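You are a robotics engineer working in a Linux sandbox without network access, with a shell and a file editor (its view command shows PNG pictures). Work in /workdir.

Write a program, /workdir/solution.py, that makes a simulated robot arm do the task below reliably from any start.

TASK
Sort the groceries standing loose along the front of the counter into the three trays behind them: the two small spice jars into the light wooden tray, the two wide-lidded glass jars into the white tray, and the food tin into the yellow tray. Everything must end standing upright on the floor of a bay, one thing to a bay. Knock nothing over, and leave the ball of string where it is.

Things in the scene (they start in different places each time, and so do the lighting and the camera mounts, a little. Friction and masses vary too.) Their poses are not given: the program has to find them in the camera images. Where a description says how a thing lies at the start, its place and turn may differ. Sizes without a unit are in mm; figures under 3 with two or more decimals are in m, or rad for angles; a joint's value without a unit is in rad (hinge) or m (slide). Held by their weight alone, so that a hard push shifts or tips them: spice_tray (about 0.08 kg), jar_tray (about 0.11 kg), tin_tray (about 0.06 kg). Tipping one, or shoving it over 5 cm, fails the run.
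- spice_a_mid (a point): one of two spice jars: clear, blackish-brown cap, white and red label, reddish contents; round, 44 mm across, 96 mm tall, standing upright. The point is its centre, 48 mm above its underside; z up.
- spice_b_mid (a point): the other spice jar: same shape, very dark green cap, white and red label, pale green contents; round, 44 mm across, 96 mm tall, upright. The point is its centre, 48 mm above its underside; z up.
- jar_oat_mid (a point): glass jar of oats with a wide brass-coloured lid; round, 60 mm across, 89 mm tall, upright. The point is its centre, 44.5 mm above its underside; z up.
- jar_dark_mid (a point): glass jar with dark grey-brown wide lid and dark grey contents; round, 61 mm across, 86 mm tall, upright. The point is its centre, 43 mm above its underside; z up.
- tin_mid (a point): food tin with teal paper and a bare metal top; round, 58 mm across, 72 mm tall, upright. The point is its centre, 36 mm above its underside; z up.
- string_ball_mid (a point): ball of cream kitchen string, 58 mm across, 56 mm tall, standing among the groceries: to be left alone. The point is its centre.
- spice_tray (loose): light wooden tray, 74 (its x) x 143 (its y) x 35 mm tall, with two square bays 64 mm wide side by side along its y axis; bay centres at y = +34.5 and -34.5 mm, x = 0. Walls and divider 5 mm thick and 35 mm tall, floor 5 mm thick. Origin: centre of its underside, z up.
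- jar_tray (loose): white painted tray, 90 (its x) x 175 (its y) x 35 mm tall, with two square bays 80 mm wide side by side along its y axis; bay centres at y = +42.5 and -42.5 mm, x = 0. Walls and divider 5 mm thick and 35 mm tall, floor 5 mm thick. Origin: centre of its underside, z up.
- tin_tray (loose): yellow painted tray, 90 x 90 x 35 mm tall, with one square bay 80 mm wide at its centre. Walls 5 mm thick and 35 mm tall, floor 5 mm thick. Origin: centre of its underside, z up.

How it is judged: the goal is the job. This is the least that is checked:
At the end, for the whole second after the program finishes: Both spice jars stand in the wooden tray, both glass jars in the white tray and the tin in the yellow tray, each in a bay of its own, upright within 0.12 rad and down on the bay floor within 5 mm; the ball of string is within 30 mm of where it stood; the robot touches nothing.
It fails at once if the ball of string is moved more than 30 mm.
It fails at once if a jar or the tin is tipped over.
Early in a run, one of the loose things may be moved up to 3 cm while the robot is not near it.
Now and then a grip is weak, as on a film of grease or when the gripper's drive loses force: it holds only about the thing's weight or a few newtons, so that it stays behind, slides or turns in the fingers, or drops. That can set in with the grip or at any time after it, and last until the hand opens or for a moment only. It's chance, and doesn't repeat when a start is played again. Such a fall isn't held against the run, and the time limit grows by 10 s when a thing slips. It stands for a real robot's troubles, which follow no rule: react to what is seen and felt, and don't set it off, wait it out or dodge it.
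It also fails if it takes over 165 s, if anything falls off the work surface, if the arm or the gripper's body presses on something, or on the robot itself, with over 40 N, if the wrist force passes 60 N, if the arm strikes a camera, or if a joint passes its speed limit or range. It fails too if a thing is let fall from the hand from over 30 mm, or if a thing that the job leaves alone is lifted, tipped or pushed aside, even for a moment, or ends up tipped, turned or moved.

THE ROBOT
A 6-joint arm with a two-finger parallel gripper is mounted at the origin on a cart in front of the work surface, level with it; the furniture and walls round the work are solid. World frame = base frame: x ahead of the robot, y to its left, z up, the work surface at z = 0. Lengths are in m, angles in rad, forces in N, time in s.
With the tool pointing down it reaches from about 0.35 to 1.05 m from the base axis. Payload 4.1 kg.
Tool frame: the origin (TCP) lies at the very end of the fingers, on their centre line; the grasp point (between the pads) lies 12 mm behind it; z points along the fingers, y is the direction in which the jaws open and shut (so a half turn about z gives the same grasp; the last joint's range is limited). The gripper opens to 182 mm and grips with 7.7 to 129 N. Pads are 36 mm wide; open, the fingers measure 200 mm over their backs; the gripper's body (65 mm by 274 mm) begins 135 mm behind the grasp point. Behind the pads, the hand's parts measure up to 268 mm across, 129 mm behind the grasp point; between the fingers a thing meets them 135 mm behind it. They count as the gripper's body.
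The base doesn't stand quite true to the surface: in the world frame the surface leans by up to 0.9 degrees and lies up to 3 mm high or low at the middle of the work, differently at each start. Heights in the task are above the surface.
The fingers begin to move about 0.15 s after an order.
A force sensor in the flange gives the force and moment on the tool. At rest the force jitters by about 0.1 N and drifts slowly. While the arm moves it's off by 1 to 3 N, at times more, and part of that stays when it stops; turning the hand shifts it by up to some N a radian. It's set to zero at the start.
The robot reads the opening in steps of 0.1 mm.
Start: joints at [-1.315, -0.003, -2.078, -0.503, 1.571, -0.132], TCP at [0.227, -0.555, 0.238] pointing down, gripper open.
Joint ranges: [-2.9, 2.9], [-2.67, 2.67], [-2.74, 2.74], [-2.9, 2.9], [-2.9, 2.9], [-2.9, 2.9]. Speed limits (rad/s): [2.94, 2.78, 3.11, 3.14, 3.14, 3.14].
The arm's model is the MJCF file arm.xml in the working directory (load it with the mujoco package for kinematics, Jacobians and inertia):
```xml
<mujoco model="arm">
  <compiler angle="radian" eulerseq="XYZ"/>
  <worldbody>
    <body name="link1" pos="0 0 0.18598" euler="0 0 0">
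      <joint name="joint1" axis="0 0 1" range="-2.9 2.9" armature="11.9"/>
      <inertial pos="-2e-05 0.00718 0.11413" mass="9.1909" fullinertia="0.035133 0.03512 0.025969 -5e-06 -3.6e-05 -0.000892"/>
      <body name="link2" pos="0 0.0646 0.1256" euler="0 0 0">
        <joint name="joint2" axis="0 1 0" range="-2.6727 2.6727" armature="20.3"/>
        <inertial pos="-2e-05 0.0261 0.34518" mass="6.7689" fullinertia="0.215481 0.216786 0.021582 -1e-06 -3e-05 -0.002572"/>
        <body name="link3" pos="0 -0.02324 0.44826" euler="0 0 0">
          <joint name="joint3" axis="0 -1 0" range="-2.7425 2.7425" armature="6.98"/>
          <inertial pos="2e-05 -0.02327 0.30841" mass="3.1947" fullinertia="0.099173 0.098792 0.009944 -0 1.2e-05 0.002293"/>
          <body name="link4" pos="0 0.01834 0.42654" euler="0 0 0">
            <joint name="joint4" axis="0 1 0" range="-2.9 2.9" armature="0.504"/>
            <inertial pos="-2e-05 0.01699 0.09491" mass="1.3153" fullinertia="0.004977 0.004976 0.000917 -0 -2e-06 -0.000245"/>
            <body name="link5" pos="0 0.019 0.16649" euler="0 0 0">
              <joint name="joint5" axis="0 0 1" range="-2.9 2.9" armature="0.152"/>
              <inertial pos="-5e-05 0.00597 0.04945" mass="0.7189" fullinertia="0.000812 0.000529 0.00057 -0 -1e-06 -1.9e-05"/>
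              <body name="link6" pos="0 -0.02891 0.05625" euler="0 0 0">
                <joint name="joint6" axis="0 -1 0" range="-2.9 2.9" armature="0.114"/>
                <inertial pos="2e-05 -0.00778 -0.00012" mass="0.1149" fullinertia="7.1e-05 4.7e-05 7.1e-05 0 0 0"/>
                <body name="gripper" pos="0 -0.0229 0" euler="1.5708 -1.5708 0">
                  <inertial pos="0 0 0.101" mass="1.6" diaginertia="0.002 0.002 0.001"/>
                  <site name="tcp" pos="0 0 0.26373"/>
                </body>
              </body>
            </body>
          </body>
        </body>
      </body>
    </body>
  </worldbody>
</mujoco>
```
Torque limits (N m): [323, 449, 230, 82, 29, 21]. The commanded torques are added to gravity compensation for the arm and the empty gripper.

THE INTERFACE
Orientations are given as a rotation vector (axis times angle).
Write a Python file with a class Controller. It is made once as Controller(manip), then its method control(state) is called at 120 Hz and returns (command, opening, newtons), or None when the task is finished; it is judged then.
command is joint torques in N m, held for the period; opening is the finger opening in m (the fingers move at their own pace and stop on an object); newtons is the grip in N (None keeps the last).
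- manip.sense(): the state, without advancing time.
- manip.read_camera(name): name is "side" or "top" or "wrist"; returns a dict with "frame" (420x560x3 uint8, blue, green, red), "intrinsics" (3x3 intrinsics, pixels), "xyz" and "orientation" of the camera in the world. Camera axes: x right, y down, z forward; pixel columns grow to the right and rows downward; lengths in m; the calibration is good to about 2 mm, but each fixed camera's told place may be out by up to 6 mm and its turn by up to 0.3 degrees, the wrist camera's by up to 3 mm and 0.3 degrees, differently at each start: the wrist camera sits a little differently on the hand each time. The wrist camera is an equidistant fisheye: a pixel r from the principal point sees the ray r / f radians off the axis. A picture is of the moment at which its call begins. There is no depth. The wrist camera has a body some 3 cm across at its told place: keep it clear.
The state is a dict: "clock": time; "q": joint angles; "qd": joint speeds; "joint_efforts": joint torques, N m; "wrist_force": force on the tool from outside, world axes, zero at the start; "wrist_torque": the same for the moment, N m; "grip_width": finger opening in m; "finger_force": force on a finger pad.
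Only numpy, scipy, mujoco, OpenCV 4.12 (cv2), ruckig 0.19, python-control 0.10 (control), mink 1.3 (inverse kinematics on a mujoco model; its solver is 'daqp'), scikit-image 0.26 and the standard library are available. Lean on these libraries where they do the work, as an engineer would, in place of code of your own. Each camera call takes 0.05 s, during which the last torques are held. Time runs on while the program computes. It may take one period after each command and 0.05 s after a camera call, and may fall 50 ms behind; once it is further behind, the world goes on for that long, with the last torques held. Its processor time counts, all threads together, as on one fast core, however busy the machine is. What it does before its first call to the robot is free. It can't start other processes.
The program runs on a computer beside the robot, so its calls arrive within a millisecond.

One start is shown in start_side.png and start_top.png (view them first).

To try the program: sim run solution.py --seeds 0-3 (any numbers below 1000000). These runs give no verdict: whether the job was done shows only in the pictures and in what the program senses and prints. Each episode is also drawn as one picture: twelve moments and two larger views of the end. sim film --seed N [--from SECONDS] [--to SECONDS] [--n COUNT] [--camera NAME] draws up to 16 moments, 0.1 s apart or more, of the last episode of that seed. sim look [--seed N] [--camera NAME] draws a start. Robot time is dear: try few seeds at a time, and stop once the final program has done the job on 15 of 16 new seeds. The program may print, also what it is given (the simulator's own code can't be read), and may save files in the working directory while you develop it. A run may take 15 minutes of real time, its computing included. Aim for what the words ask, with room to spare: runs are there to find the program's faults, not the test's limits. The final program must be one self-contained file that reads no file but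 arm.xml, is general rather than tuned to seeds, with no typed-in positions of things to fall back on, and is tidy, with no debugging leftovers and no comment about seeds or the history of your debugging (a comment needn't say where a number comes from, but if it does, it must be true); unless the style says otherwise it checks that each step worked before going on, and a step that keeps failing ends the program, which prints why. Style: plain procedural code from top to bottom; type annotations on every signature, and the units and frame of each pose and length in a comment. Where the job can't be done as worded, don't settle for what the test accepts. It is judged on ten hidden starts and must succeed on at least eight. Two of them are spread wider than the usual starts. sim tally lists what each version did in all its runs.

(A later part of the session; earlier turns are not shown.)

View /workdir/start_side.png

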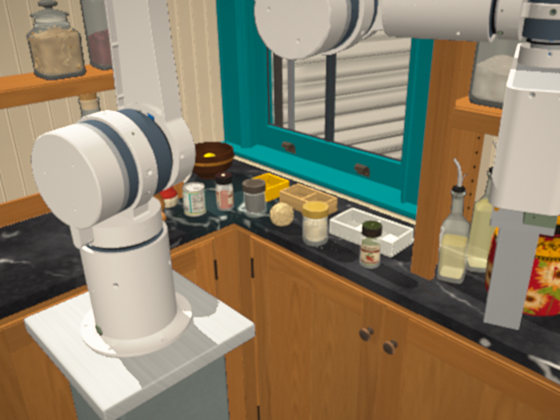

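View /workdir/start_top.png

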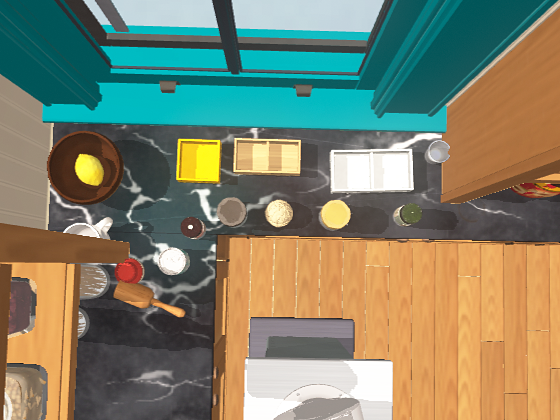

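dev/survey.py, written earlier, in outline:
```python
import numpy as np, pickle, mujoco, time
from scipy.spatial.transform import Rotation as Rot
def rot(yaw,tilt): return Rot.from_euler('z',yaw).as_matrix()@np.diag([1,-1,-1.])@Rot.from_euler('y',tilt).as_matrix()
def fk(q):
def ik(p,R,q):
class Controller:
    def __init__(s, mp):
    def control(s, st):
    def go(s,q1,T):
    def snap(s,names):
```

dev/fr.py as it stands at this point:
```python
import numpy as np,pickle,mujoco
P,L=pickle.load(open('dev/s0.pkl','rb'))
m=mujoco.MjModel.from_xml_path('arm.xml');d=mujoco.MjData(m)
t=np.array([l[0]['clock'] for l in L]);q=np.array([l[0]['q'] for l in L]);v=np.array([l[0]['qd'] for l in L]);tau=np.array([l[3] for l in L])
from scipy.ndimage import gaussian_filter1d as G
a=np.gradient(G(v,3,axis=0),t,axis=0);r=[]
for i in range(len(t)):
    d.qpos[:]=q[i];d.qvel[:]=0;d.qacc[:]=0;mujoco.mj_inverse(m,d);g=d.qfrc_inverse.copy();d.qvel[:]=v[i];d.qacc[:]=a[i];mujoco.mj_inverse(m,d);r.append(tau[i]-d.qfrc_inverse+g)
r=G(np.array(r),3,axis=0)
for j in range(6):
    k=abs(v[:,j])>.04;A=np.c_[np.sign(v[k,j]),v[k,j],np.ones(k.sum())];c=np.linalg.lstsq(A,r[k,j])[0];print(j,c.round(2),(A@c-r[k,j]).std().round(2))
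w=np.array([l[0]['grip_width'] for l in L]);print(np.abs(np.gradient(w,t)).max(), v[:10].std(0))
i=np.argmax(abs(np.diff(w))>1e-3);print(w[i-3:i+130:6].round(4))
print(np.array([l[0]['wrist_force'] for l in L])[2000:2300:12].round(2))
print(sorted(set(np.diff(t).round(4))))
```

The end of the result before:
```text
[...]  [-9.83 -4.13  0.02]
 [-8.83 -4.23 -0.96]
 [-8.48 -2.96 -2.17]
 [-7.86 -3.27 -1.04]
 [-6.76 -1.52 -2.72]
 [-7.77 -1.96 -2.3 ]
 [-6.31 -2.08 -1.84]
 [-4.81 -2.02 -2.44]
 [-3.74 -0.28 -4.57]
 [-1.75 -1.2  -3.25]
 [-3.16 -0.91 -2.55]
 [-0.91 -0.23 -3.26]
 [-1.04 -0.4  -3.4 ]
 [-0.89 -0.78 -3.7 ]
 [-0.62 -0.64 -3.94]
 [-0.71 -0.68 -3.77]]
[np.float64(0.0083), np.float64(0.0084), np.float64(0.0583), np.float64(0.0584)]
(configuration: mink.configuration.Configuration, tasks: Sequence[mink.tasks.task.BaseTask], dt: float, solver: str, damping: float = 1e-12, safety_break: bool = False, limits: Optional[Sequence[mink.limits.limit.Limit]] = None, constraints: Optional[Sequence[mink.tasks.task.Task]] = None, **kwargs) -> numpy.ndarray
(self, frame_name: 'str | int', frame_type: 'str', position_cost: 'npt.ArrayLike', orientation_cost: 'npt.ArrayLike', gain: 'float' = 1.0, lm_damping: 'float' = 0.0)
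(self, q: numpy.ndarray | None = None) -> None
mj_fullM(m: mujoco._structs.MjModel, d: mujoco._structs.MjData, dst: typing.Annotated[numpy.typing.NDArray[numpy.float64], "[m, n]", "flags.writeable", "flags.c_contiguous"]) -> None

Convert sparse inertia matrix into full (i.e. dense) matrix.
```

```bash
cd /workdir; cat > solution.py <<'E'
"""Sort the groceries on the counter into their trays.

The wrist camera surveys the counter. Then, for one grocery after another, the
program picks a hand attitude that clears the kitchen, grasps, carries, sets down
by touch and checks the result.

Units are m, rad, N and s. "World" is the robot's base frame, "tool" the TCP frame.
A hand pose is [x, y, z, yaw, tilt]: the grasp point in the world, the heading of
the tool's x axis (the camera's side), and the turn about the level jaw axis.
"""
from collections.abc import Callable, Generator
from dataclasses import dataclass, field
from typing import Any

import cv2
import mink
import mujoco
import numpy as np
import ruckig
from scipy.interpolate import CubicSpline
from scipy.optimize import least_squares, minimize
from scipy.spatial.transform import Rotation

Array = np.ndarray
Steps = Generator[Array, None, Any]  # yields the joint torques of each control period

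# ---------------------------------------------------------------- constants

PERIOD = 1 / 120  # s
BANDWIDTH = 28.0  # rad/s, of the joint servo
DRY_FRICTION = np.array([28.0, 22.0, 18.0, 5.5, 2.0, 1.1])  # N m
VISCOUS_FRICTION = np.array([34.0, 30.0, 16.0, 2.3, 1.1, 0.5])  # N m s/rad
JOINT_SPEED = 1.6  # rad/s
# rad; joint 3 is bounded so that the wrist stays clear of the shoulder
JOINT_LOW = np.array([-2.7, -2.5, -2.62, -2.7, 0.5, -2.75])
JOINT_HIGH = np.array([2.7, 2.5, -0.3, 2.7, 2.64, 2.75])
POSE_METRIC = np.array([1.0, 1.0, 1.0, 0.2, 0.3])  # m of path per m or rad of hand pose

GRASP_DEPTH = 0.012  # m, grasp point behind the TCP
PAD_HALF = 0.018  # m, along tool x
FINGER_THICKNESS = 0.011  # m, along tool y
FINGER_LENGTH = 0.139  # m, along tool z
BODY_HALF = np.array([0.0325, 0.137, 0.057])  # m, tool axes
GRIP = 40.0  # N
GRASP_PLAY = 0.011  # m, between each pad and the grocery before closing
RELEASE_PLAY = 0.006  # m, the same after letting go
TIP_HEIGHT = 0.043  # m, lowest finger corner above the held grocery's underside
HOVER = 0.17  # m, world z of the grasp point at which the fingers clear all groceries
CARRY_GAP = 0.02  # m, between a carried grocery and what passes beneath it

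TRAY_WALL = 0.005  # m, thickness of walls and floor
AREA = np.array([[0.24, -0.30], [0.68, 0.48]])  # m, world xy corners of the searched counter
OPEN_SPACE = np.array([0.46, 0.08])  # m, world xy where the hand can turn freely
SURVEY_POSES = np.array([  # hand poses; the differing yaws reveal the camera's mounting error
    [0.42, -0.05, 0.27, -1.1, 0.0],
    [0.44, -0.02, 0.27, 0.0, 0.0],
    [0.44, 0.20, 0.27, 0.0, 0.0],
    [0.37, 0.23, 0.27, 1.2, 0.0]])

# The fixed kitchen, as keep-out boxes: lowest and highest corner, m, world.
FURNITURE = {
    "cabinet": ((0.495, -0.95, 0.0), (0.80, -0.262, 1.0)),
    "right_casing": ((0.678, -0.30, 0.0), (0.80, -0.098, 1.0)),
    "left_casing": ((0.678, 0.485, 0.0), (0.80, 0.65, 1.0)),
    "window": ((0.732, -0.30, 0.0), (0.85, 0.65, 1.0)),
    "sill": ((0.648, -0.30, 0.0), (0.80, 0.65, 0.04)),
    "post": ((0.348, 0.413, 0.0), (0.402, 0.65, 1.0)),
    "shelves": ((-0.30, 0.418, 0.27), (0.36, 0.65, 1.0)),
    "under_shelves": ((0.10, 0.46, 0.0), (0.36, 0.65, 0.27))}
# Its fixed ornaments, as keep-out cylinders: world x, y, radius, height, m.
ORNAMENTS = {
    "bowl": (0.552, 0.505, 0.083, 0.08),
    "mug": (0.415, 0.49, 0.058, 0.09),
    "red_pot": (0.335, 0.405, 0.033, 0.065),
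    "scoop": (0.28, 0.40, 0.045, 0.035),
    "tumbler": (0.602, -0.243, 0.027, 0.07)}
# m, the clearance the hand would like to keep; "room" is the share of it that a pose has
WANTED_FROM_FURNITURE, WANTED_FROM_THINGS, WANTED_FROM_TRAYS = 0.03, 0.015, 0.007
LEAST_ROOM = 0.3

SEEN = 1.0  # least match score (edges plus colour, each up to 1) that counts as a sighting
SHIFT = 0.04  # m, how far from its last known place a thing is looked for
TRIES = 4  # per grocery


class Failure(Exception):
    """The job cannot go on; the message says why."""


# ---------------------------------------------------------------- records

@dataclass(eq=False)
class Thing:
    name: str
    half: tuple[float, float]  # m, half size along its own x and y
    height: float  # m
    colour: tuple[tuple[float, float], ...]  # bounds of log(R/G), log(G/B), brightness of its top
    rim: float = 0.0  # m, radius of the outline of a round thing's top
    rim_height: float = 0.0  # m, of that outline above the underside
    bays: tuple[float, ...] = ()  # m, bay centres along a tray's own y
    tray: str = ""  # where a grocery belongs
    xy: Array = field(default_factory=lambda: np.full(2, np.nan))  # m, world
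    yaw: float = 0.0  # rad, world
    tries: int = 0


@dataclass
class Picture:
    frame: Array
    intrinsics: Array  # pixels
    position: Array  # m, camera in the world
    rotation: Array  # camera axes in the world
    tcp: Array  # m, world
    tool: Array  # tool axes in the world
    opening: float  # m


@dataclass
class View:
    """A picture redrawn on a level plane; rows run along world x, columns along world y."""
    corner: Array  # m, world xy of cell (0, 0)
    step: float  # m per cell
    edges: Array  # two channels: direction and strength of the edges
    colour: Array  # how well each cell has the wanted colour, 0 to 1
    visible: Array  # 0 where hidden or outside the picture, else 1


@dataclass
class Sighting:
    score: float
    point: Array  # m, world, centre of the thing's top outline
    yaw: float  # rad, world


@dataclass
class Plan:
    pick: Array  # hand pose with the grocery standing where it is
    place: Array  # hand pose with the grocery standing in its bay
    bay: int


@dataclass
class Robot:
    manip: Any
    things: dict[str, Thing]
    arm: mujoco.MjData
    ik: mink.Configuration
    cell: mujoco.MjData  # free-floating hand among the obstacles
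    wanted: Array  # m, wanted clearance from each geom of the cell
    state: dict[str, Any] = field(default_factory=dict)
    joints: Array = field(default_factory=lambda: np.zeros(6))  # rad, commanded
    pose: Array = field(default_factory=lambda: np.zeros(5))  # commanded hand pose
    integral: Array = field(default_factory=lambda: np.zeros(6))  # N m
    opening: float = 0.18  # m, commanded
    surface: Array = field(default_factory=lambda: np.zeros(3))  # world z at mid-area, m; slopes in x, y
    mount: Array = field(default_factory=lambda: np.zeros(6))  # camera's error in its own axes: m, rad


def list_things() -> dict[str, Thing]:
    """The trays, the groceries and the ball of string, not yet located."""
    white = ((-0.07, 0.075), (-0.08, 0.085), (95, 300))
    things = [
        Thing("spice_tray", (0.037, 0.0715), 0.035, ((0.03, 0.42), (0.22, 0.62), (60, 300)),
              rim_height=0.035, bays=(-0.0345, 0.0345)),
        Thing("jar_tray", (0.045, 0.0875), 0.035, white, rim_height=0.035, bays=(-0.0425, 0.0425)),
        Thing("tin_tray", (0.045, 0.045), 0.035, ((-0.08, 0.45), (1.0, 9.0), (70, 300)),
              rim_height=0.035, bays=(0.0,)),
        Thing("spice_a", (0.022, 0.022), 0.096, ((0.15, 0.8), (-0.15, 0.25), (8, 125)),
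              0.0195, 0.095, tray="spice_tray"),
        Thing("spice_b", (0.022, 0.022), 0.096, ((-0.3, 0.0), (0.2, 1.0), (10, 135)),
              0.0195, 0.095, tray="spice_tray"),
        Thing("jar_oat", (0.030, 0.030), 0.089, ((-0.04, 0.3), (0.44, 1.0), (60, 300)),
              0.0295, 0.088, tray="jar_tray"),
        Thing("jar_dark", (0.0305, 0.0305), 0.086, ((0.05, 0.22), (0.05, 0.22), (35, 185)),
              0.030, 0.085, tray="jar_tray"),
        Thing("tin", (0.029, 0.029), 0.072, white, 0.0285, 0.072, tray="tin_tray"),
        Thing("string_ball", (0.029, 0.029), 0.056, ((0.0, 0.19), (0.12, 0.42), (85, 300)),
              0.029, 0.028)]
    return {thing.name: thing for thing in things}


# ---------------------------------------------------------------- geometry

def turn(yaw: float) -> Array:
    """Rotation matrix in the plane; yaw in rad."""
    return np.array([[np.cos(yaw), -np.sin(yaw)], [np.sin(yaw), np.cos(yaw)]])


def tool_frame(pose: Array) -> tuple[Array, Array]:
    """TCP (m) and tool axes in the world for a hand pose."""
    cy, sy, ct, st = np.cos(pose[3]), np.sin(pose[3]), np.cos(pose[4]), np.sin(pose[4])
    axes = np.array([[cy * ct, sy, cy * st], [sy * ct, -cy, sy * st], [st, 0.0, -ct]])
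    return pose[:3] + GRASP_DEPTH * axes[:, 2], axes


def measured_tool(bot: Robot) -> tuple[Array, Array]:
    """TCP (m) and tool axes in the world from the joint readings."""
    bot.arm.qpos[:] = bot.state["q"]
    mujoco.mj_kinematics(bot.arm.model, bot.arm)
    return bot.arm.site_xpos[0].copy(), bot.arm.site_xmat[0].reshape(3, 3).copy()


def at_height(pose: Array, z: float) -> Array:
    """The hand pose moved to world height z (m)."""
    return np.r_[pose[:2], z, pose[3:]]


def surface_height(surface: Array, xy: Array) -> float:
    """World z (m) of the counter at world xy (m)."""
    return float(surface[0] + surface[1:] @ (xy - AREA.mean(axis=0)))


def bay_centre(tray: Thing, bay: int) -> Array:
    """World xy (m) of a bay's centre."""
    return tray.xy + turn(tray.yaw) @ (0.0, tray.bays[bay])


def bay_of(thing: Thing, tray: Thing) -> int | None:
    """The bay of the tray that a round thing stands in, if any."""
    play = tray.half[0] - TRAY_WALL - thing.half[0] + 0.004  # m, with the measuring error
    for bay in range(len(tray.bays)):
        if np.abs((thing.xy - bay_centre(tray, bay)) @ turn(tray.yaw)).max() < play:
            return bay
    return None


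def floor_under(bot: Robot, thing: Thing) -> float:
    """Height (m) of a thing's underside above the counter."""
    in_tray = not thing.bays and any(bay_of(thing, tray) is not None for tray in bot.things.values())
    return TRAY_WALL if in_tray else 0.0


def underside(bot: Robot, thing: Thing) -> float:
    """World z (m) of a standing thing's underside."""
    return surface_height(bot.surface, thing.xy) + floor_under(bot, thing)


def unsorted(bot: Robot) -> list[Thing]:
    """The groceries that are not in a bay of their tray."""
    return [thing for thing in bot.things.values()
            if thing.tray and bay_of(thing, bot.things[thing.tray]) is None]


# ---------------------------------------------------------------- vision

def take_picture(bot: Robot) -> Picture:
    """A wrist picture, its camera pose corrected for the mounting error."""
    bot.state = bot.manip.sense()
    shot = bot.manip.read_camera("wrist")
    told = Rotation.from_rotvec(shot["orientation"])
    return Picture(shot["frame"], shot["intrinsics"], shot["xyz"] + told.apply(bot.mount[:3]),
                   (told * Rotation.from_rotvec(bot.mount[3:])).as_matrix(),
                   *measured_tool(bot), bot.state["grip_width"])


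def project(picture: Picture, points: Array) -> Array:
    """Fisheye pixels (column, row) of world points (m)."""
    local = (points - picture.position) @ picture.rotation
    off_axis = np.hypot(local[..., :1], local[..., 1:2]) + 1e-9
    angle = np.arctan2(off_axis, local[..., 2:])
    return local[..., :2] * (angle / off_axis * picture.intrinsics[0, 0]) + picture.intrinsics[:2, 2]


def unhidden(picture: Picture, held: Thing | None) -> Array:
    """Mask of the pixels that the hand, and the grocery in it, leave free."""
    boxes = []  # lowest and highest corner, m, tool frame
    for side in (-1, 1):
        inner = side * picture.opening / 2
        boxes.append(((-PAD_HALF, inner, -FINGER_LENGTH), (PAD_HALF, inner + side * FINGER_THICKNESS, 0.0)))
    for y in np.arange(-0.15, 0.149, 0.03):
        boxes.append(((0.0, y, -0.2), (BODY_HALF[0] - 0.004, y + 0.03, -FINGER_LENGTH)))
    solids = [np.stack(np.meshgrid(*zip(*box)), -1).reshape(-1, 3) @ picture.tool.T + picture.tcp
              for box in boxes]
    if held:
        ring = outline(held)[0] * held.half[0] / held.rim + picture.tcp[:2] - GRASP_DEPTH * picture.tool[:2, 2]
        solids.append(np.vstack([np.c_[ring, np.full(len(ring), picture.tcp[2] - TIP_HEIGHT + z)]
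                                 for z in (-0.005, held.height)]))
    mask = np.ones(picture.frame.shape[:2], np.uint8)
    for corners in solids:
        cv2.fillConvexPoly(mask, cv2.convexHull(project(picture, corners).round().astype(np.int32)), 0)
    mask[int(0.7 * len(mask)):] = 0
    return cv2.erode(mask, np.ones((5, 5), np.uint8))


def outline(thing: Thing) -> tuple[Array, Array]:
    """Points (m, own frame) on the edges of a thing's top, and their normals' angles (rad).

    A tray's normals point at its bright rim.
    """
    if not thing.bays:
        angles = np.linspace(0, 2 * np.pi, 180, endpoint=False)
        return thing.rim * np.c_[np.cos(angles), np.sin(angles)], angles
    inner = thing.half[0] - TRAY_WALL
    rectangles = [(0.0, thing.half, np.pi)] + [(y, (inner, inner), 0.0) for y in thing.bays]
    points, angles = [], []
    for y, half, flip in rectangles:
        for side in range(4):
            across, along = half[side % 2], half[1 - side % 2]
            steps = np.arange(0.002 - along, along - 0.001, 0.001)
            points.append(np.c_[np.full(len(steps), across), steps] @ turn(side * np.pi / 2).T + (0.0, y))
            angles.append(np.full(len(steps), side * np.pi / 2 + flip))
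    return np.vstack(points), np.concatenate(angles)


def edge_pattern(thing: Thing, angles: Array) -> Array:
    """What View.edges holds on an ideal edge whose normal has the given world angles (rad)."""
    angles = angles if thing.bays else 2 * angles
    return np.c_[np.cos(angles), np.sin(angles)]


def rectify(picture: Picture, thing: Thing, area: Array, z: float, step: float,
            held: Thing | None = None) -> View:
    """Redraw the area (world xy corners, m) at world height z (m), with step m per cell."""
    x, y = np.meshgrid(*(np.arange(low, high, step) for low, high in area.T), indexing="ij")
    pixels = project(picture, np.dstack([x, y, np.full_like(x, z)])).astype(np.float32)
    image = cv2.remap(picture.frame, pixels, None, cv2.INTER_LINEAR, borderMode=cv2.BORDER_REPLICATE)
    image = cv2.GaussianBlur(image.astype(np.float32), (0, 0), 0.8)
    visible = cv2.remap(unhidden(picture, held), pixels, None, cv2.INTER_NEAREST).astype(np.float32)

    colour = visible.copy()
    blue, green, red = cv2.split(np.log(image + 4))
    for value, (low, high), blur in zip((red - green, green - blue, image.max(axis=2)),
                                        thing.colour, (0.04, 0.04, 20.0)):
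        colour *= np.clip(np.minimum(value - low, high - value) / blur + 0.5, 0, 1)

    shade = np.sqrt(image + 4) / 4
    gx, gy = cv2.Sobel(shade, -1, 0, 1) / 8, cv2.Sobel(shade, -1, 1, 0) / 8
    if thing.bays:  # a tray's rim is brighter than both its sides
        edges = np.dstack([gx.mean(axis=2), gy.mean(axis=2)])
        edges /= np.linalg.norm(edges, axis=2, keepdims=True) + 0.025
    else:  # a lid may be lighter or darker than its background, so the angle is doubled
        edges = np.dstack([(gx * gx - gy * gy).sum(axis=2), (2 * gx * gy).sum(axis=2)])
        power = (gx * gx + gy * gy).sum(axis=2, keepdims=True)
        edges /= power + 0.025 * np.sqrt(power) + 1e-4
    return View(area[0], step, edges * visible[..., None], colour, visible)


def score_map(view: View, thing: Thing, yaw: float) -> tuple[Array, Array]:
    """For a thing centred on each cell at yaw (rad): its match score, and the share in sight."""
    reach = int((np.hypot(*thing.half) + 0.008) / view.step)
    points, angles = outline(thing)
    cells = tuple((points @ turn(yaw).T / view.step).round().astype(int).T + reach)
    kernel = np.zeros((2 * reach + 1, 2 * reach + 1, 3), np.float32)
    np.add.at(kernel, cells, np.c_[edge_pattern(thing, angles + yaw), np.ones(len(angles))] / len(angles))
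    own = np.dstack(np.mgrid[-reach:reach + 1, -reach:reach + 1]) * view.step @ turn(yaw)
    beyond = (np.abs(own) - thing.half).max(axis=2) if thing.bays else np.linalg.norm(own, axis=2) - thing.rim
    inside, around = beyond < -0.002, (beyond > 0.002) & (beyond < 0.008)
    paint = (inside / inside.sum() - 0.5 * around / around.sum()).astype(np.float32)
    layers = ((view.edges[..., 0], kernel[..., 0]), (view.edges[..., 1], kernel[..., 1]),
              (view.colour, paint), (view.visible, kernel[..., 2]))
    *scores, share = (cv2.filter2D(layer, -1, weights, borderType=cv2.BORDER_CONSTANT)
                      for layer, weights in layers)
    return sum(scores) / np.maximum(share, 0.5), share


def edge_score(view: View, points: Array, pattern: Array) -> float:
    """How well the view's edges at world xy points (m) agree with the pattern."""
    cells = ((points - view.corner) / view.step)[None, :, ::-1].astype(np.float32)
    return float((cv2.remap(view.edges, cells, None, cv2.INTER_CUBIC)[0] * pattern).sum(axis=1).mean())


def sight(picture: Picture, thing: Thing, near: Array, z: float, shift: float,
          held: Thing | None = None, least_share: float = 0.6) -> Sighting | None:
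    """Look for a thing's top at world height z, within shift of world xy near (all m)."""
    reach = shift + 0.012 + np.array(thing.half) + (0.3 * np.array(thing.half[::-1]) if thing.bays else 0.0)
    view = rectify(picture, thing, np.array([near - reach, near + reach]), z, 0.00125, held)
    if view.visible.mean() < 0.2:
        return None
    grid = view.corner + np.dstack(np.indices(view.visible.shape)) * view.step
    too_far = np.linalg.norm(grid - near, axis=2) > shift
    best = (-np.inf, 0.0, near, 0.0)
    for yaw in thing.yaw + (np.linspace(-0.15, 0.15, 7) if thing.bays else np.zeros(1)):
        scores, share = score_map(view, thing, yaw)
        cell = np.unravel_index(np.where(too_far, -np.inf, scores).argmax(), scores.shape)
        if scores[cell] > best[0]:
            best = (scores[cell], share[cell], grid[cell], yaw)
    score, share, xy, yaw = best
    if score < SEEN or share < least_share:
        return None

    points, angles = outline(thing)
    pattern = edge_pattern(thing, angles + yaw)
    start = np.r_[xy, yaw] if thing.bays else xy
    simplex = np.vstack([start, start + np.diag([0.001, 0.001, 0.015][:len(start)])])
    fit = minimize(lambda p: -edge_score(view, points @ turn(p[2:].sum()).T + p[:2], pattern), start,
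                   method="Nelder-Mead", options={"initial_simplex": simplex, "xatol": 2e-4, "maxfev": 80}).x
    return Sighting(float(score), np.r_[fit[:2], z], float(fit[2:].sum()))


def sight_standing(bot: Robot, picture: Picture, thing: Thing) -> Sighting | None:
    """Look for a thing standing at or near its last known place."""
    return sight(picture, thing, thing.xy, underside(bot, thing) + thing.rim_height, SHIFT)


def track(bot: Robot, picture: Picture) -> list[Thing]:
    """Update the places of the things that the picture shows well, and return those things."""
    seen = []
    for thing in bot.things.values():
        if np.linalg.norm(thing.xy - picture.position[:2]) > 0.25:
            continue
        found = sight_standing(bot, picture, thing)
        if found and not any(other.rim and thing.rim and other is not thing
                             and np.linalg.norm(other.xy - found.point[:2]) < other.rim
                             for other in bot.things.values()):
            thing.xy, thing.yaw = found.point[:2], found.yaw
            seen.append(thing)
    return seen


def search(bot: Robot, pictures: list[Picture], things: list[Thing]) -> list[Thing]:
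    """Place the things roughly by searching the whole counter; return those not found."""
    step = 0.002  # m
    maps = {}
    for thing in things:
        z = bot.surface[0] + thing.rim_height
        scores, shares = [], []
        for picture in pictures:
            view = rectify(picture, thing, AREA, z, step)
            tried = [score_map(view, thing, yaw) for yaw in ((-0.16, -0.08, 0, 0.08, 0.16) if thing.bays else (0,))]
            scores.append(cv2.dilate(np.max([score for score, _ in tried], axis=0), np.ones((5, 5), np.uint8)))
            shares.append(tried[0][1] > 0.7)
        scores = np.array(scores) * shares
        maps[thing] = (scores.max(axis=0) + scores.sum(axis=0) / np.maximum(np.sum(shares, axis=0), 1)) / 2
    grid = AREA[0] + np.dstack(np.indices(view.visible.shape)) * step
    taken = [(np.array([x, y]), radius) for x, y, radius, _ in ORNAMENTS.values()]
    taken += [(other.xy, other.half[0] + 0.01) for other in bot.things.values() if other.rim and other not in things]
    while maps:  # the best match first, so that two things cannot claim one place
        for xy, radius in taken:
            for scores in maps.values():
                scores[np.linalg.norm(grid - xy, axis=2) < radius] = 0
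        thing = max(maps, key=lambda candidate: maps[candidate].max())
        if maps[thing].max() < SEEN:
            break
        thing.xy = grid.reshape(-1, 2)[maps.pop(thing).argmax()]
        taken = [(thing.xy, thing.half[0] + 0.01)] if thing.rim else []
    return list(maps)


def calibrate(bot: Robot, pictures: list[Picture]) -> None:
    """Fit the counter's plane, the camera's mounting error and all places to the sightings."""
    things = list(bot.things.values())
    rays = []  # thing's index, picture, sighting in camera axes (m)
    for picture in pictures:
        for index, thing in enumerate(things):
            found = sight_standing(bot, picture, thing)
            if found:
                thing.xy, thing.yaw = found.point[:2], found.yaw
                if thing.tray or thing.bays:
                    rays.append((index, picture, (found.point - picture.position) @ picture.rotation))
    heights = [floor_under(bot, thing) + thing.rim_height for thing in things]
    places = np.array([thing.xy for thing in things])
    spread = np.r_[0.003, 0.01, 0.01, [0.002] * 3, [0.003] * 3, np.full(places.size, 0.05)]  # m and rad

    def misfit(scaled: Array) -> Array:
        surface, shift, twist, moves = np.split(scaled * spread, [3, 6, 9])
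        xy, twist = places + moves.reshape(-1, 2), Rotation.from_rotvec(twist).as_matrix()
        misses = []
        for index, picture, local in rays:
            origin, ray = picture.position + picture.rotation @ shift, picture.rotation @ twist @ local
            z = surface_height(surface, xy[index]) + heights[index]
            misses.append(origin[:2] + ray[:2] * (z - origin[2]) / ray[2] - xy[index])
        return np.r_[np.ravel(misses) / 0.001, 0.5 * scaled]

    fit = least_squares(misfit, np.zeros(len(spread)), loss="cauchy", ftol=1e-4, max_nfev=40).x * spread
    bot.surface, bot.mount = fit[:3], fit[3:9]
    for thing, xy in zip(things, places + fit[9:].reshape(-1, 2)):
        thing.xy = xy


def slide_in_hand(bot: Robot, thing: Thing, top: Array) -> float:
    """How far (m) the held grocery's top has sunk below top (m, tool frame)."""
    picture = take_picture(bot)
    centre = picture.tcp + picture.tool @ top
    view = rectify(picture, thing, centre[:2] + np.array([[-0.05], [0.05]]), centre[2], 0.001)
    points, angles = outline(thing)
    pattern = edge_pattern(thing, angles)
    slides = np.arange(-0.004, 0.05, 0.002)
    depth, nadir = picture.position[2] - centre[2], picture.position[:2]
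    scores = [edge_score(view, nadir + (points + centre[:2] - nadir) * depth / (depth + slide), pattern)
              for slide in slides]
    return float(slides[np.argmax(scores - 2.0 * np.abs(slides))])


# ---------------------------------------------------------------- planning

def build_cell(things: dict[str, Thing]) -> tuple[mujoco.MjData, Array]:
    """A collision model of the hand and the obstacles, and each geom's wanted clearance (m)."""
    spec = mujoco.MjSpec()
    box, cylinder, sphere = (mujoco.mjtGeom.mjGEOM_BOX, mujoco.mjtGeom.mjGEOM_CYLINDER,
                             mujoco.mjtGeom.mjGEOM_SPHERE)
    obstacle = {"contype": 0, "conaffinity": 1}
    wanted = []
    for low, high in FURNITURE.values():
        spec.worldbody.add_geom(type=box, pos=np.add(high, low) / 2, size=np.subtract(high, low) / 2, **obstacle)
        wanted.append(WANTED_FROM_FURNITURE)
    for x, y, radius, height in ORNAMENTS.values():
        spec.worldbody.add_geom(type=cylinder, pos=(x, y, 0), size=(radius, height, 0), **obstacle)
        wanted.append(WANTED_FROM_THINGS)
    for thing in things.values():
        size = (*thing.half, thing.height) if thing.bays else (thing.half[0], thing.height, 0)
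        spec.worldbody.add_body(mocap=True).add_geom(type=box if thing.bays else cylinder, size=size, **obstacle)
        wanted.append(WANTED_FROM_TRAYS if thing.bays else WANTED_FROM_THINGS)

    part = {"contype": 1, "conaffinity": 0, "margin": WANTED_FROM_FURNITURE}
    hand = spec.worldbody.add_body()  # in the tool frame, m: body, wrist, camera, fingers
    hand.add_freejoint()
    hand.add_geom(type=box, pos=(0, 0, -FINGER_LENGTH - BODY_HALF[2]), size=BODY_HALF, **part)
    hand.add_geom(type=cylinder, pos=(0, 0, -0.32), size=(0.045, 0.08, 0), **part)
    hand.add_geom(type=sphere, pos=(0.073, 0.019, -0.242), size=(0.025, 0, 0), **part)
    for side in (-1, 1):
        finger = hand.add_body()
        finger.add_joint(type=mujoco.mjtJoint.mjJNT_SLIDE, axis=(0, side, 0))
        finger.add_geom(type=box, pos=(0, side * FINGER_THICKNESS / 2, -FINGER_LENGTH / 2),
                        size=(PAD_HALF, FINGER_THICKNESS / 2, FINGER_LENGTH / 2), **part)
    return mujoco.MjData(spec.compile()), np.array(wanted)


def room(bot: Robot, poses: Array, opening: float, ignore: Thing | None = None) -> float:
    """The least share of the wanted clearance over the hand poses, at most 1; opening in m."""
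    cell, least = bot.cell, 1.0
    for index, thing in enumerate(bot.things.values()):
        absent = thing is ignore or np.isnan(thing.xy[0])
        cell.mocap_pos[index] = (0, 0, -1) if absent else (
            *thing.xy, surface_height(bot.surface, thing.xy) + (0.0 if thing.bays else TRAY_WALL))
        cell.mocap_quat[index] = (np.cos(thing.yaw / 2), 0, 0, np.sin(thing.yaw / 2))
    cell.qpos[7:] = opening / 2
    for pose in poses:
        cell.qpos[:3], axes = tool_frame(pose)
        mujoco.mju_mat2Quat(cell.qpos[3:7], axes.ravel())
        mujoco.mj_kinematics(cell.model, cell)
        mujoco.mj_collision(cell.model, cell)
        if cell.ncon:
            least = min(least, (cell.contact.dist / bot.wanted[cell.contact.geom.min(axis=1)]).min())
    return float(least)


def solve_joints(bot: Robot, poses: Array, start: Array) -> Array | None:
    """Joint angles (rad) along the hand poses, going on from start; None if out of reach."""
    task = mink.FrameTask("tcp", "site", position_cost=1.0, orientation_cost=0.3)
    bot.ik.update(start)
    path = []
    for pose in poses:
        tcp, axes = tool_frame(pose)
        task.set_target(mink.SE3.from_rotation_and_translation(mink.SO3.from_matrix(axes), tcp))
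        for _ in range(30):
            step = mink.solve_ik(bot.ik, [task], 1.0, "daqp", damping=1e-9, limits=[])
            bot.ik.integrate_inplace(step * min(1.0, 0.4 / (np.abs(step).max() + 1e-12)), 1.0)
            if np.abs(step).max() < 1e-3:
                break
        else:
            return None
        if np.any(bot.ik.q < JOINT_LOW) or np.any(bot.ik.q > JOINT_HIGH):
            return None
        path.append(bot.ik.q.copy())
    return np.array(path)


def line(start: Array, goal: Array) -> Array:
    """Hand poses along a straight line, at most 2 cm apart."""
    return np.linspace(start, goal, 4 + int(np.linalg.norm((goal - start) * POSE_METRIC) / 0.02))


def route(bot: Robot, start: Array, goal: Array, opening: float, ignore: Thing | None = None) -> Array | None:
    """Hand poses from start to goal, bent towards open space as far as the obstacles ask."""
    enough = 0.8 * room(bot, np.array([start, goal]), opening, ignore)
    t = np.linspace(0, 1, len(line(start, goal)) + 4)[:, None]
    best, most = None, LEAST_ROOM * 0.8
    for pull in (0.0, 0.2, 0.4, 0.7, 1.0):
        bend = np.r_[OPEN_SPACE - start[:2], 0, 0, 0] * (1 - t) + np.r_[OPEN_SPACE - goal[:2], 0, 0, 0] * t
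        poses = start + (goal - start) * t + pull * 4 * t * (1 - t) * bend
        found = room(bot, poses, opening, ignore)
        if found > most and solve_joints(bot, poses[::3], bot.joints) is not None:
            best, most = poses, found
            if found >= enough:
                break
    return best


def grip_height(tilt: float) -> float:
    """Height (m) of the grasp point above the held grocery's underside; tilt in rad."""
    return TIP_HEIGHT + GRASP_DEPTH * np.cos(tilt) + PAD_HALF * abs(np.sin(tilt))


def choose_bay(bot: Robot, thing: Thing) -> int | None:
    """A free bay for the grocery: the one on its side of the other grocery bound for that tray."""
    tray = bot.things[thing.tray]
    others = [other for other in bot.things.values() if other.rim and other is not thing]
    free = [bay for bay in range(len(tray.bays))
            if all(np.linalg.norm(other.xy - bay_centre(tray, bay)) > 0.05 for other in others)]
    if not free:
        return None
    leftmost = all(thing.xy[1] > other.xy[1] for other in others if other.tray == thing.tray)
    return free[-1] if leftmost else free[0]


def plan_transfer(bot: Robot, thing: Thing) -> Plan | None:
    """Choose the yaws, and the one tilt that keeps the grocery upright, for picking and placing."""
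    bay = choose_bay(bot, thing)
    if bay is None:
        return None
    target = bay_centre(bot.things[thing.tray], bay)
    sites = ((np.r_[thing.xy, underside(bot, thing)], GRASP_PLAY),
             (np.r_[target, surface_height(bot.surface, target) + TRAY_WALL], RELEASE_PLAY))
    yaws = np.radians(np.arange(-140, 141, 10))
    options = []
    for tilt in (0.0, -0.17, 0.17, -0.35, 0.35):
        poses = [[np.r_[base + (0, 0, grip_height(tilt)), yaw, tilt] for yaw in yaws] for base, _ in sites]
        rooms = [[room(bot, np.linspace(pose, at_height(pose, HOVER), 3), 2 * (thing.half[0] + play), thing)
                  for pose in choices] for choices, (_, play) in zip(poses, sites)]
        for pick, pick_room in zip(poses[0], rooms[0]):
            for place, place_room in zip(poses[1], rooms[1]):
                if min(pick_room, place_room) >= LEAST_ROOM:
                    cost = (4 * (1 - pick_room) ** 2 + 4 * (1 - place_room) ** 2 + 1.5 * abs(tilt)
                            + 0.15 * abs(pick[3] - place[3]) + 0.03 * (abs(pick[3]) + abs(place[3])))
                    options.append((cost, pick, place))
    reachable = {}
    for _, pick, place in sorted(options, key=lambda option: option[0]):
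        for pose in (pick, place):
            if pose.tobytes() not in reachable:
                column = np.array([at_height(pose, HOVER), pose])
                reachable[pose.tobytes()] = solve_joints(bot, column, bot.joints) is not None
        if (reachable[pick.tobytes()] and reachable[place.tobytes()]
                and carry_route(bot, thing, pick, place) is not None):
            return Plan(pick, place, bay)
    return None


def carry_route(bot: Robot, thing: Thing, start: Array, goal: Array) -> Array | None:
    """Level hand poses from above start to above goal, as low as what lies between allows."""
    obstacles = [(other.xy, other.half[0], underside(bot, other) + other.height)
                 for other in bot.things.values() if other.rim and other is not thing]
    obstacles += [(np.array([x, y]), radius, height) for x, y, radius, height in ORNAMENTS.values()]
    tallest = bot.things[thing.tray].height + max(surface_height(bot.surface, pose[:2]) for pose in (start, goal))
    while True:
        z = tallest + CARRY_GAP + grip_height(start[4])
        poses = route(bot, at_height(start, z), at_height(goal, z), 2 * thing.half[0], thing)
        passed = line(start, goal) if poses is None else poses
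        tops = [top for xy, radius, top in obstacles if top > tallest
                and np.linalg.norm(passed[:, :2] - xy, axis=1).min() < radius + thing.half[0] + 0.02]
        if not tops:
            return poses
        tallest = max(tops)


# ---------------------------------------------------------------- motion

def servo(bot: Robot, joints: Array, speed: Array, acceleration: Array) -> Array:
    """Torques (N m) that make the joints follow a reference (rad, rad/s, rad/s^2)."""
    model, data = bot.arm.model, bot.arm
    data.qpos[:], data.qvel[:] = bot.state["q"], speed
    mujoco.mj_forward(model, data)
    inertia = np.zeros((6, 6))
    mujoco.mj_fullM(model, data, inertia)
    spring = BANDWIDTH ** 2 * (joints - bot.state["q"])
    damper = 1.7 * BANDWIDTH * (speed - bot.state["qd"])
    bot.integral = np.clip(bot.integral + 4 * PERIOD * inertia @ spring, -DRY_FRICTION, DRY_FRICTION)
    friction = DRY_FRICTION * np.tanh(speed / 0.004) + VISCOUS_FRICTION * speed
    return inertia @ (acceleration + spring + damper) + data.qfrc_bias + friction + bot.integral


def hold(bot: Robot, seconds: float) -> Steps:
    """Keep the arm at its commanded joints."""
    end = bot.state["clock"] + seconds
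    while bot.state["clock"] < end:
        yield servo(bot, bot.joints, np.zeros(6), np.zeros(6))


def rest(bot: Robot) -> Steps:
    """Settle, then leave the arm to its joint friction, which holds it through long computing."""
    yield from hold(bot, 0.12)
    bot.integral[:] = 0
    yield np.zeros(6)


def follow(bot: Robot, poses: Array, speed: float, acceleration: float,
           stop: Callable[[], bool] | None = None) -> Steps:
    """Move along hand poses (m/s, m/s^2); return False if a blow or stop() cut the move short."""
    distance = np.r_[0, np.cumsum(np.linalg.norm(np.diff(poses, axis=0) * POSE_METRIC, axis=1))]
    if distance[-1] < 1e-4:
        return True
    joints = solve_joints(bot, poses, bot.joints)
    if joints is None:
        raise Failure("the arm cannot reach along its path")
    path, hand = CubicSpline(distance, joints), CubicSpline(distance, poses)
    request, profile, planner = ruckig.InputParameter(1), ruckig.Trajectory(1), ruckig.Ruckig(1)
    request.target_position = [distance[-1]]
    request.max_velocity = [min(speed, JOINT_SPEED / np.abs(path(distance, 1)).max())]
    request.max_acceleration, request.max_jerk = [acceleration], [8 * acceleration]
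    planner.calculate(request, profile)

    yield servo(bot, bot.joints, np.zeros(6), np.zeros(6))
    began, usual_force, finished = bot.state["clock"], bot.state["wrist_force"].copy(), True
    while True:
        elapsed = bot.state["clock"] - began
        (s,), (rate,), (change,) = profile.at_time(min(elapsed, profile.duration))
        bot.joints, bot.pose = path(s), hand(s)
        if elapsed >= profile.duration:
            return finished
        yield servo(bot, bot.joints, path(s, 1) * rate, path(s, 2) * rate ** 2 + path(s, 1) * change)
        usual_force += (bot.state["wrist_force"] - usual_force) * PERIOD / 0.5
        blow = np.linalg.norm(bot.state["wrist_force"] - usual_force) > 15.0
        if finished and (blow or (stop and stop())):
            request.current_position, request.current_velocity = [s], [rate]
            request.control_interface = ruckig.ControlInterface.Velocity
            request.max_acceleration, request.max_jerk = [1.5], [60.0]
            planner.calculate(request, profile)
            began, finished = bot.state["clock"] - PERIOD, False


def move_vertically(bot: Robot, z: float, speed: float, stop: Callable[[], bool] | None = None) -> Steps:
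    """Move the grasp point straight to world height z (m) at up to speed (m/s)."""
    return (yield from follow(bot, line(bot.pose, at_height(bot.pose, z)), speed, 0.7, stop))


def travel(bot: Robot, goal: Array) -> Steps:
    """Take the empty hand to a hand pose above the groceries, and come to rest."""
    poses = route(bot, bot.pose, goal, max(bot.opening, bot.state["grip_width"]))
    if poses is None:
        raise Failure("there is no clear way for the hand")
    if not (yield from follow(bot, poses, 0.35, 0.9)):
        raise Failure("the hand struck something on its way")
    yield from rest(bot)


def move_fingers(bot: Robot, opening: float) -> Steps:
    """Take the fingers gently to an opening (m), or onto what is between them."""
    bot.opening = bot.state["grip_width"]
    while bot.opening != opening:
        stride = 0.07 * PERIOD  # m
        bot.opening = float(np.clip(opening, bot.opening - stride, bot.opening + stride))
        yield servo(bot, bot.joints, np.zeros(6), np.zeros(6))
    yield from hold(bot, 0.3)


def pressing(bot: Robot, newtons: float) -> Callable[[], bool]:
    """A test of whether the upward force on the hand has risen by newtons from now."""
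    unloaded = bot.state["wrist_force"][2]
    return lambda: bot.state["wrist_force"][2] - unloaded > newtons


# ---------------------------------------------------------------- the job

def survey(bot: Robot) -> Steps:
    """Take pictures of the whole counter, beginning at the nearer end, and return them."""
    pictures = []
    bot.opening = 0.18
    for pose in SURVEY_POSES[::-1 if bot.pose[1] > OPEN_SPACE[1] else 1]:
        yield from travel(bot, pose)
        pictures.append(take_picture(bot))
    return pictures


def line_up(bot: Robot, thing: Thing) -> Steps:
    """Hover over a grocery until a fresh picture agrees with the plan; return the plan or None."""
    for _ in range(3):
        plan = plan_transfer(bot, thing)
        if plan is None:
            return None
        bot.opening = 2 * (thing.half[0] + GRASP_PLAY)
        yield from travel(bot, at_height(plan.pick, HOVER))
        if thing not in track(bot, take_picture(bot)):
            print(f"{thing.name} is not where it was")
            return None
        error = np.linalg.norm(thing.xy - plan.pick[:2])
        plan.pick[:2] = thing.xy
        if error < 0.005 and room(bot, line(at_height(plan.pick, HOVER), plan.pick), bot.opening, thing) >= LEAST_ROOM:
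            return plan
    return None


def let_go(bot: Robot, thing: Thing) -> Steps:
    """Open the fingers a little and draw them up clear of the groceries."""
    yield from move_fingers(bot, 2 * (thing.half[0] + RELEASE_PLAY))
    yield from move_vertically(bot, max(HOVER, bot.pose[2]), 0.2)
    yield from rest(bot)


def grasp(bot: Robot, thing: Thing, plan: Plan) -> Steps:
    """Grasp and lift a little; return the grocery's top (m, tool frame), or None if it is not held."""
    yield from follow(bot, line(bot.pose, at_height(plan.pick, HOVER)), 0.1, 0.7)
    if not (yield from move_vertically(bot, plan.pick[2], 0.12, pressing(bot, 8.0))):
        print(f"the fingers met something beside {thing.name}")
        yield from move_vertically(bot, HOVER, 0.1)
        return None
    yield from move_fingers(bot, 2 * thing.half[0] - 0.015)
    if abs(bot.state["grip_width"] - 2 * thing.half[0]) > 0.007:
        print(f"the fingers did not close on {thing.name}")
        return None
    picture = take_picture(bot)
    top = np.r_[plan.pick[:2], underside(bot, thing) + thing.rim_height]
    found = sight(picture, thing, top[:2], top[2], 0.008, least_share=0.2)
    top = ((found.point if found else top) - picture.tcp) @ picture.tool
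    yield from move_vertically(bot, plan.pick[2] + 0.012, 0.1)
    if not gripping(bot, thing) or slide_in_hand(bot, thing, top) > 0.005:
        print(f"{thing.name} did not come up with the hand")
        yield from move_vertically(bot, plan.pick[2], 0.02, pressing(bot, 4.0))
        return None
    return top


def gripping(bot: Robot, thing: Thing) -> bool:
    """Whether the fingers are still kept apart by the grocery."""
    return bot.state["grip_width"] > 2 * thing.half[0] - 0.012


def carry(bot: Robot, thing: Thing, plan: Plan, top: Array) -> Steps:
    """Carry the held grocery to above its bay; return how far it has slid (m), or None if lost."""
    tray = bot.things[thing.tray]
    slide, next_look = 0.0, bot.state["clock"]

    def slipping() -> bool:
        nonlocal next_look
        if not gripping(bot, thing):
            return True
        if bot.state["clock"] < next_look:
            return False
        next_look = bot.state["clock"] + 0.2
        return slide_in_hand(bot, thing, top) > slide + 0.007

    for _ in range(6):
        poses = carry_route(bot, thing, bot.pose, plan.place)
        if poses is None:
            raise Failure(f"there is no clear way to carry {thing.name}")
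        poses[:, 2] = max(poses[0, 2] + slide, bot.pose[2])
        arrived = ((yield from move_vertically(bot, poses[0, 2], 0.2, slipping))
                   and (yield from follow(bot, poses, 0.3, 0.8, slipping)))
        yield from rest(bot)
        if not gripping(bot, thing):
            print(f"{thing.name} slipped out of the hand")
            return None
        slide = max(0.0, slide_in_hand(bot, thing, top))
        if not arrived:
            print(f"{thing.name} has slid {1000 * slide:.0f} mm in the fingers")
            continue
        found = sight(take_picture(bot), tray, tray.xy, underside(bot, tray) + tray.height, SHIFT, thing, 0.3)
        if found:
            tray.xy, tray.yaw = found.point[:2], found.yaw
        plan.place[:2] = bay_centre(tray, plan.bay)
        if np.linalg.norm(plan.place[:2] - bot.pose[:2]) < 0.005:
            yield from follow(bot, line(bot.pose, at_height(plan.place, bot.pose[2])), 0.1, 0.7)
            return slide
    raise Failure(f"{thing.name} could not be brought over its bay")


def set_down(bot: Robot, thing: Thing, plan: Plan, slide: float) -> Steps:
    """Lower the grocery until it touches; slide (m) is how far it has sunk in the fingers."""
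    floor = plan.place[2] + slide
    if (yield from move_vertically(bot, floor + 0.009, 0.1, pressing(bot, 6.0))):
        yield from hold(bot, 0.05)
        yield from move_vertically(bot, plan.place[2] - 0.006, 0.015, pressing(bot, 3.5))
    return bot.pose[2] < floor + 0.015


def transfer(bot: Robot, thing: Thing) -> Steps:
    """Try once to move a grocery into its bay; return whether its place is known afterwards."""
    plan = yield from line_up(bot, thing)
    if plan is None:
        return False
    top = yield from grasp(bot, thing, plan)
    if top is not None:
        slide = yield from carry(bot, thing, plan, top)
        if slide is not None and not (yield from set_down(bot, thing, plan, slide)):
            raise Failure(f"{thing.name} does not go down into its bay")
        thing.xy = bot.pose[:2].copy()
    yield from let_go(bot, thing)
    return thing in track(bot, take_picture(bot))


def sort_groceries(bot: Robot) -> Steps:
    """The whole job."""
    tcp, axes = measured_tool(bot)
    bot.joints = bot.state["q"].copy()
    bot.pose = np.r_[tcp - GRASP_DEPTH * axes[:, 2], np.arctan2(axes[1, 0], axes[0, 0]), 0.0]

    pictures = yield from survey(bot)
    missing = search(bot, pictures, list(bot.things.values()))
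    if missing:
        raise Failure(f"cannot find {', '.join(thing.name for thing in missing)}")
    calibrate(bot, pictures)

    while unsorted(bot):
        thing = min(unsorted(bot), key=lambda item: (item.tries, np.linalg.norm(item.xy - bot.things[item.tray].xy)))
        if thing.tries == TRIES:
            raise Failure(f"{thing.name} is not in its bay after {TRIES} tries")
        thing.tries += 1
        if not (yield from transfer(bot, thing)):
            pictures = yield from survey(bot)
            if search(bot, pictures, [thing]):
                raise Failure(f"{thing.name} is nowhere to be seen standing")
            for picture in pictures:
                track(bot, picture)
    print("all groceries are in their bays")


class Controller:
    def __init__(self, manip: Any) -> None:
        model = mujoco.MjModel.from_xml_path("arm.xml")
        model.opt.gravity[:] = 0  # the robot compensates gravity itself
        things = list_things()
        self.bot = Robot(manip, things, mujoco.MjData(model), mink.Configuration(model), *build_cell(things))
        self.job = sort_groceries(self.bot)

    def control(self, state: dict[str, Any]) -> tuple[Array, float, float] | None:
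        self.bot.state = state
        try:
            return next(self.job), self.bot.opening, GRIP
        except StopIteration:
            return None
        except Failure as failure:
            print(f"stopped: {failure}")
            return None
E
cat > dev/off.py <<'E'
import sys,pickle,time; sys.path.insert(0,'.')
from solution import *
import solution as S
np.set_printoptions(precision=4,suppress=True,linewidth=150)
P,L=pickle.load(open('dev/s0.pkl','rb'))
class M:
    def sense(s): return P[s.i]['st']
    def read_camera(s,n): return P[s.i][n]
m=M(); bot=Controller(m).bot
def pic(i): m.i=i; return take_picture(bot)
pics=[pic(i) for i in (3,4,6,12,13)]
t=time.process_time(); print(search(bot,pics,list(bot.things.values()))); print(time.process_time()-t)
for th in bot.things.values(): print(th.name,th.xy)
t=time.process_time();calibrate(bot,pics); print(time.process_time()-t,bot.surface,bot.mount)
for th in bot.things.values():
    print(th.name,th.xy,th.yaw)
    for i in range(2,14):
        p=pic(i); f=sight_standing(bot,p,th)
        if f: print('   ',i,round(f.score,2),((f.point[:2]-th.xy)*1000).round(1),round(f.yaw,3), np.linalg.norm(th.xy-p.position[:2]).round(2))
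bot.joints=P[4]['st']['q']
for th in unsorted(bot):
    t=time.process_time();print(th.name,plan_transfer(bot,th),time.process_time()-t)
E
python dev/off.py
```

```text
[]
2.511259086
spice_tray [ 0.574 -0.118]
jar_tray [0.566 0.104]
tin_tray [0.556 0.302]
spice_a [ 0.456 -0.006]
spice_b [0.366 0.322]
jar_oat [ 0.444 -0.128]
jar_dark [0.448 0.368]
tin [0.446 0.084]
string_ball [0.446 0.198]
1.880888203 [0.0017 0.0078 0.0112] [-0.0004 -0.0022  0.0004 -0.0018  0.002   0.0039]
spice_tray [ 0.5778 -0.1158] -0.10631722472903032
    2 1.54 [-0.4 -0.7] -0.103 0.15
    3 1.66 [-0.2 -0. ] -0.099 0.07
    4 1.5 [0.5 0.2] -0.108 0.2
    5 1.44 [0.1 0.4] -0.099 0.34
    8 1.44 [ 2.9 25.4] -0.076 0.39
    9 1.51 [-0.1  0.4] -0.096 0.2
    10 1.7 [-0.6  0.4] -0.096 0.06
    11 1.56 [0.3 0.6] -0.091 0.16
    12 1.5 [ 0.2 -0.4] -0.109 0.1
jar_tray [0.5683 0.1046] 0.047378938266802964
    2 1.46 [ 0.6 -0.3] 0.042 0.33
    3 1.59 [-0.  -0.5] 0.049 0.18
    4 1.69 [-0.1  0.6] 0.048 0.05
    5 1.69 [0.1 1.1] 0.049 0.13
    6 1.48 [0.6 1.1] 0.046 0.23
    8 1.66 [0.5 1.3] 0.044 0.17
    9 1.83 [ 0.1 -0.6] 0.046 0.03
    10 1.62 [ 0.  -0.9] 0.045 0.18
    13 1.69 [0.  0.3] 0.046 0.06
tin_tray [0.559  0.2978] -0.09667579769565338
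    2 1.6 [-0.3  0.9] -0.111 0.51
    3 1.61 [ 0.2 -0.1] -0.099 0.37
    4 1.61 [-0.2 -0.2] -0.103 0.22
    5 1.58 [-0.6 -0.2] -0.107 0.11
    6 1.7 [-0.4 -0.8] -0.098 0.12
    7 1.61 [0.1 1.5] -0.102 0.17
    8 1.77 [-0.1 -1.1] -0.101 0.03
    9 1.65 [0.7 0. ] -0.103 0.22
    10 1.74 [ 0.8 -0.3] -0.093 0.37
spice_a [ 0.4588 -0.0032] 0.0
    2 1.71 [-0.2 -0.5] 0.0 0.2
    3 1.54 [ 0.1 -0.4] 0.0 0.09
    4 1.38 [ 0.3 -0.8] 0.0 0.11
    5 1.68 [ 2.8 -0.2] 0.0 0.22
    9 1.57 [1.3 0.2] 0.0 0.12
    12 1.54 [-0.1  1.4] 0.0 0.07
    13 1.52 [0.1 0. ] 0.0 0.1
spice_b [0.3693 0.3213] 0.0
    3 1.67 [-0.7  0.5] 0.0 0.42
    5 1.57 [-0.7  0.5] 0.0 0.17
    6 1.56 [-1.   0.1] 0.0 0.08
    7 1.71 [-1.   0.8] 0.0 0.21
jar_oat [ 0.4475 -0.1252] 0.0
    2 1.66 [-0.4  0.2] 0.0 0.08
    3 1.63 [0.8 0.3] 0.0 0.1
    4 1.63 [ 0.2 -1.3] 0.0 0.22
    9 1.71 [-0.5 -1.5] 0.0 0.23
    10 1.69 [-0.3 -1.4] 0.0 0.11
    12 1.79 [0.1 0.4] 0.0 0.06
jar_dark [0.4542 0.3646] 0.0
    3 1.52 [ 0.5 -0.4] 0.0 0.44
    4 1.61 [-0.7  0.3] 0.0 0.29
    5 1.61 [-0.7 -0.1] 0.0 0.16
    6 1.47 [ 0.  -0.6] 0.0 0.07
    7 1.59 [-0.2  0.7] 0.0 0.22
    8 1.57 [-0.1 -0.3] 0.0 0.13
    9 1.53 [ 0.6 -0.2] 0.0 0.3
tin [0.4489 0.0835] 0.0
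    3 1.88 [-0.5 -0.3] 0.0 0.17
    4 1.86 [ 0.9 -0.3] 0.0 0.08
    5 1.95 [1. 1.] 0.0 0.14
    6 1.9 [0.1 0.3] 0.0 0.21
    9 1.92 [0.2 0.2] 0.0 0.1
    10 1.88 [-0.1 -0.5] 0.0 0.18
    13 1.94 [-0.3 -0.3] 0.0 0.07
string_ball [0.4487 0.1964] 0.0
    3 1.61 [1.4 2.5] 0.0 0.28
    4 1.82 [ 2.1 -0.2] 0.0 0.14
    5 1.8 [ 2.  -1.7] 0.0 0.05
    6 1.83 [ 2.3 -2.1] 0.0 0.1
    8 1.85 [ 3.  -0.7] 0.0 0.12
    10 1.5 [-1.8  6.6] 0.0 0.28
    13 1.79 [2.  0.2] 0.0 0.14
spice_a Plan(pick=array([ 0.4588, -0.0032,  0.0611, -1.5708,  0.35  ]), place=array([ 0.5741, -0.1501,  0.0654, -0.8727,  0.35  ]), bay=0) 0.06182331399999974
spice_b Plan(pick=array([ 0.3693,  0.3213,  0.0586, -1.0472,  0.    ]), place=array([ 0.5815, -0.0814,  0.0608, -0.6981,  0.    ]), bay=1) 0.06605987600000063
jar_oat Plan(pick=array([ 0.4475, -0.1252,  0.0542, -0.1745,  0.    ]), place=array([ 0.5704,  0.0622,  0.0623, -0.1745,  0.    ]), bay=0) 0.056650802000000056
jar_dark Plan(pick=array([ 0.4542,  0.3646,  0.0598, -0.1745,  0.    ]), place=array([ 0.5663,  0.1471,  0.0632, -0.1745,  0.    ]), bay=1) 0.06185527399999913
tin Plan(pick=array([0.4489, 0.0835, 0.0566, 0.1745, 0.    ]), place=array([0.559 , 0.2978, 0.0649, 0.1745, 0.    ]), bay=0) 0.05715069199999867
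```

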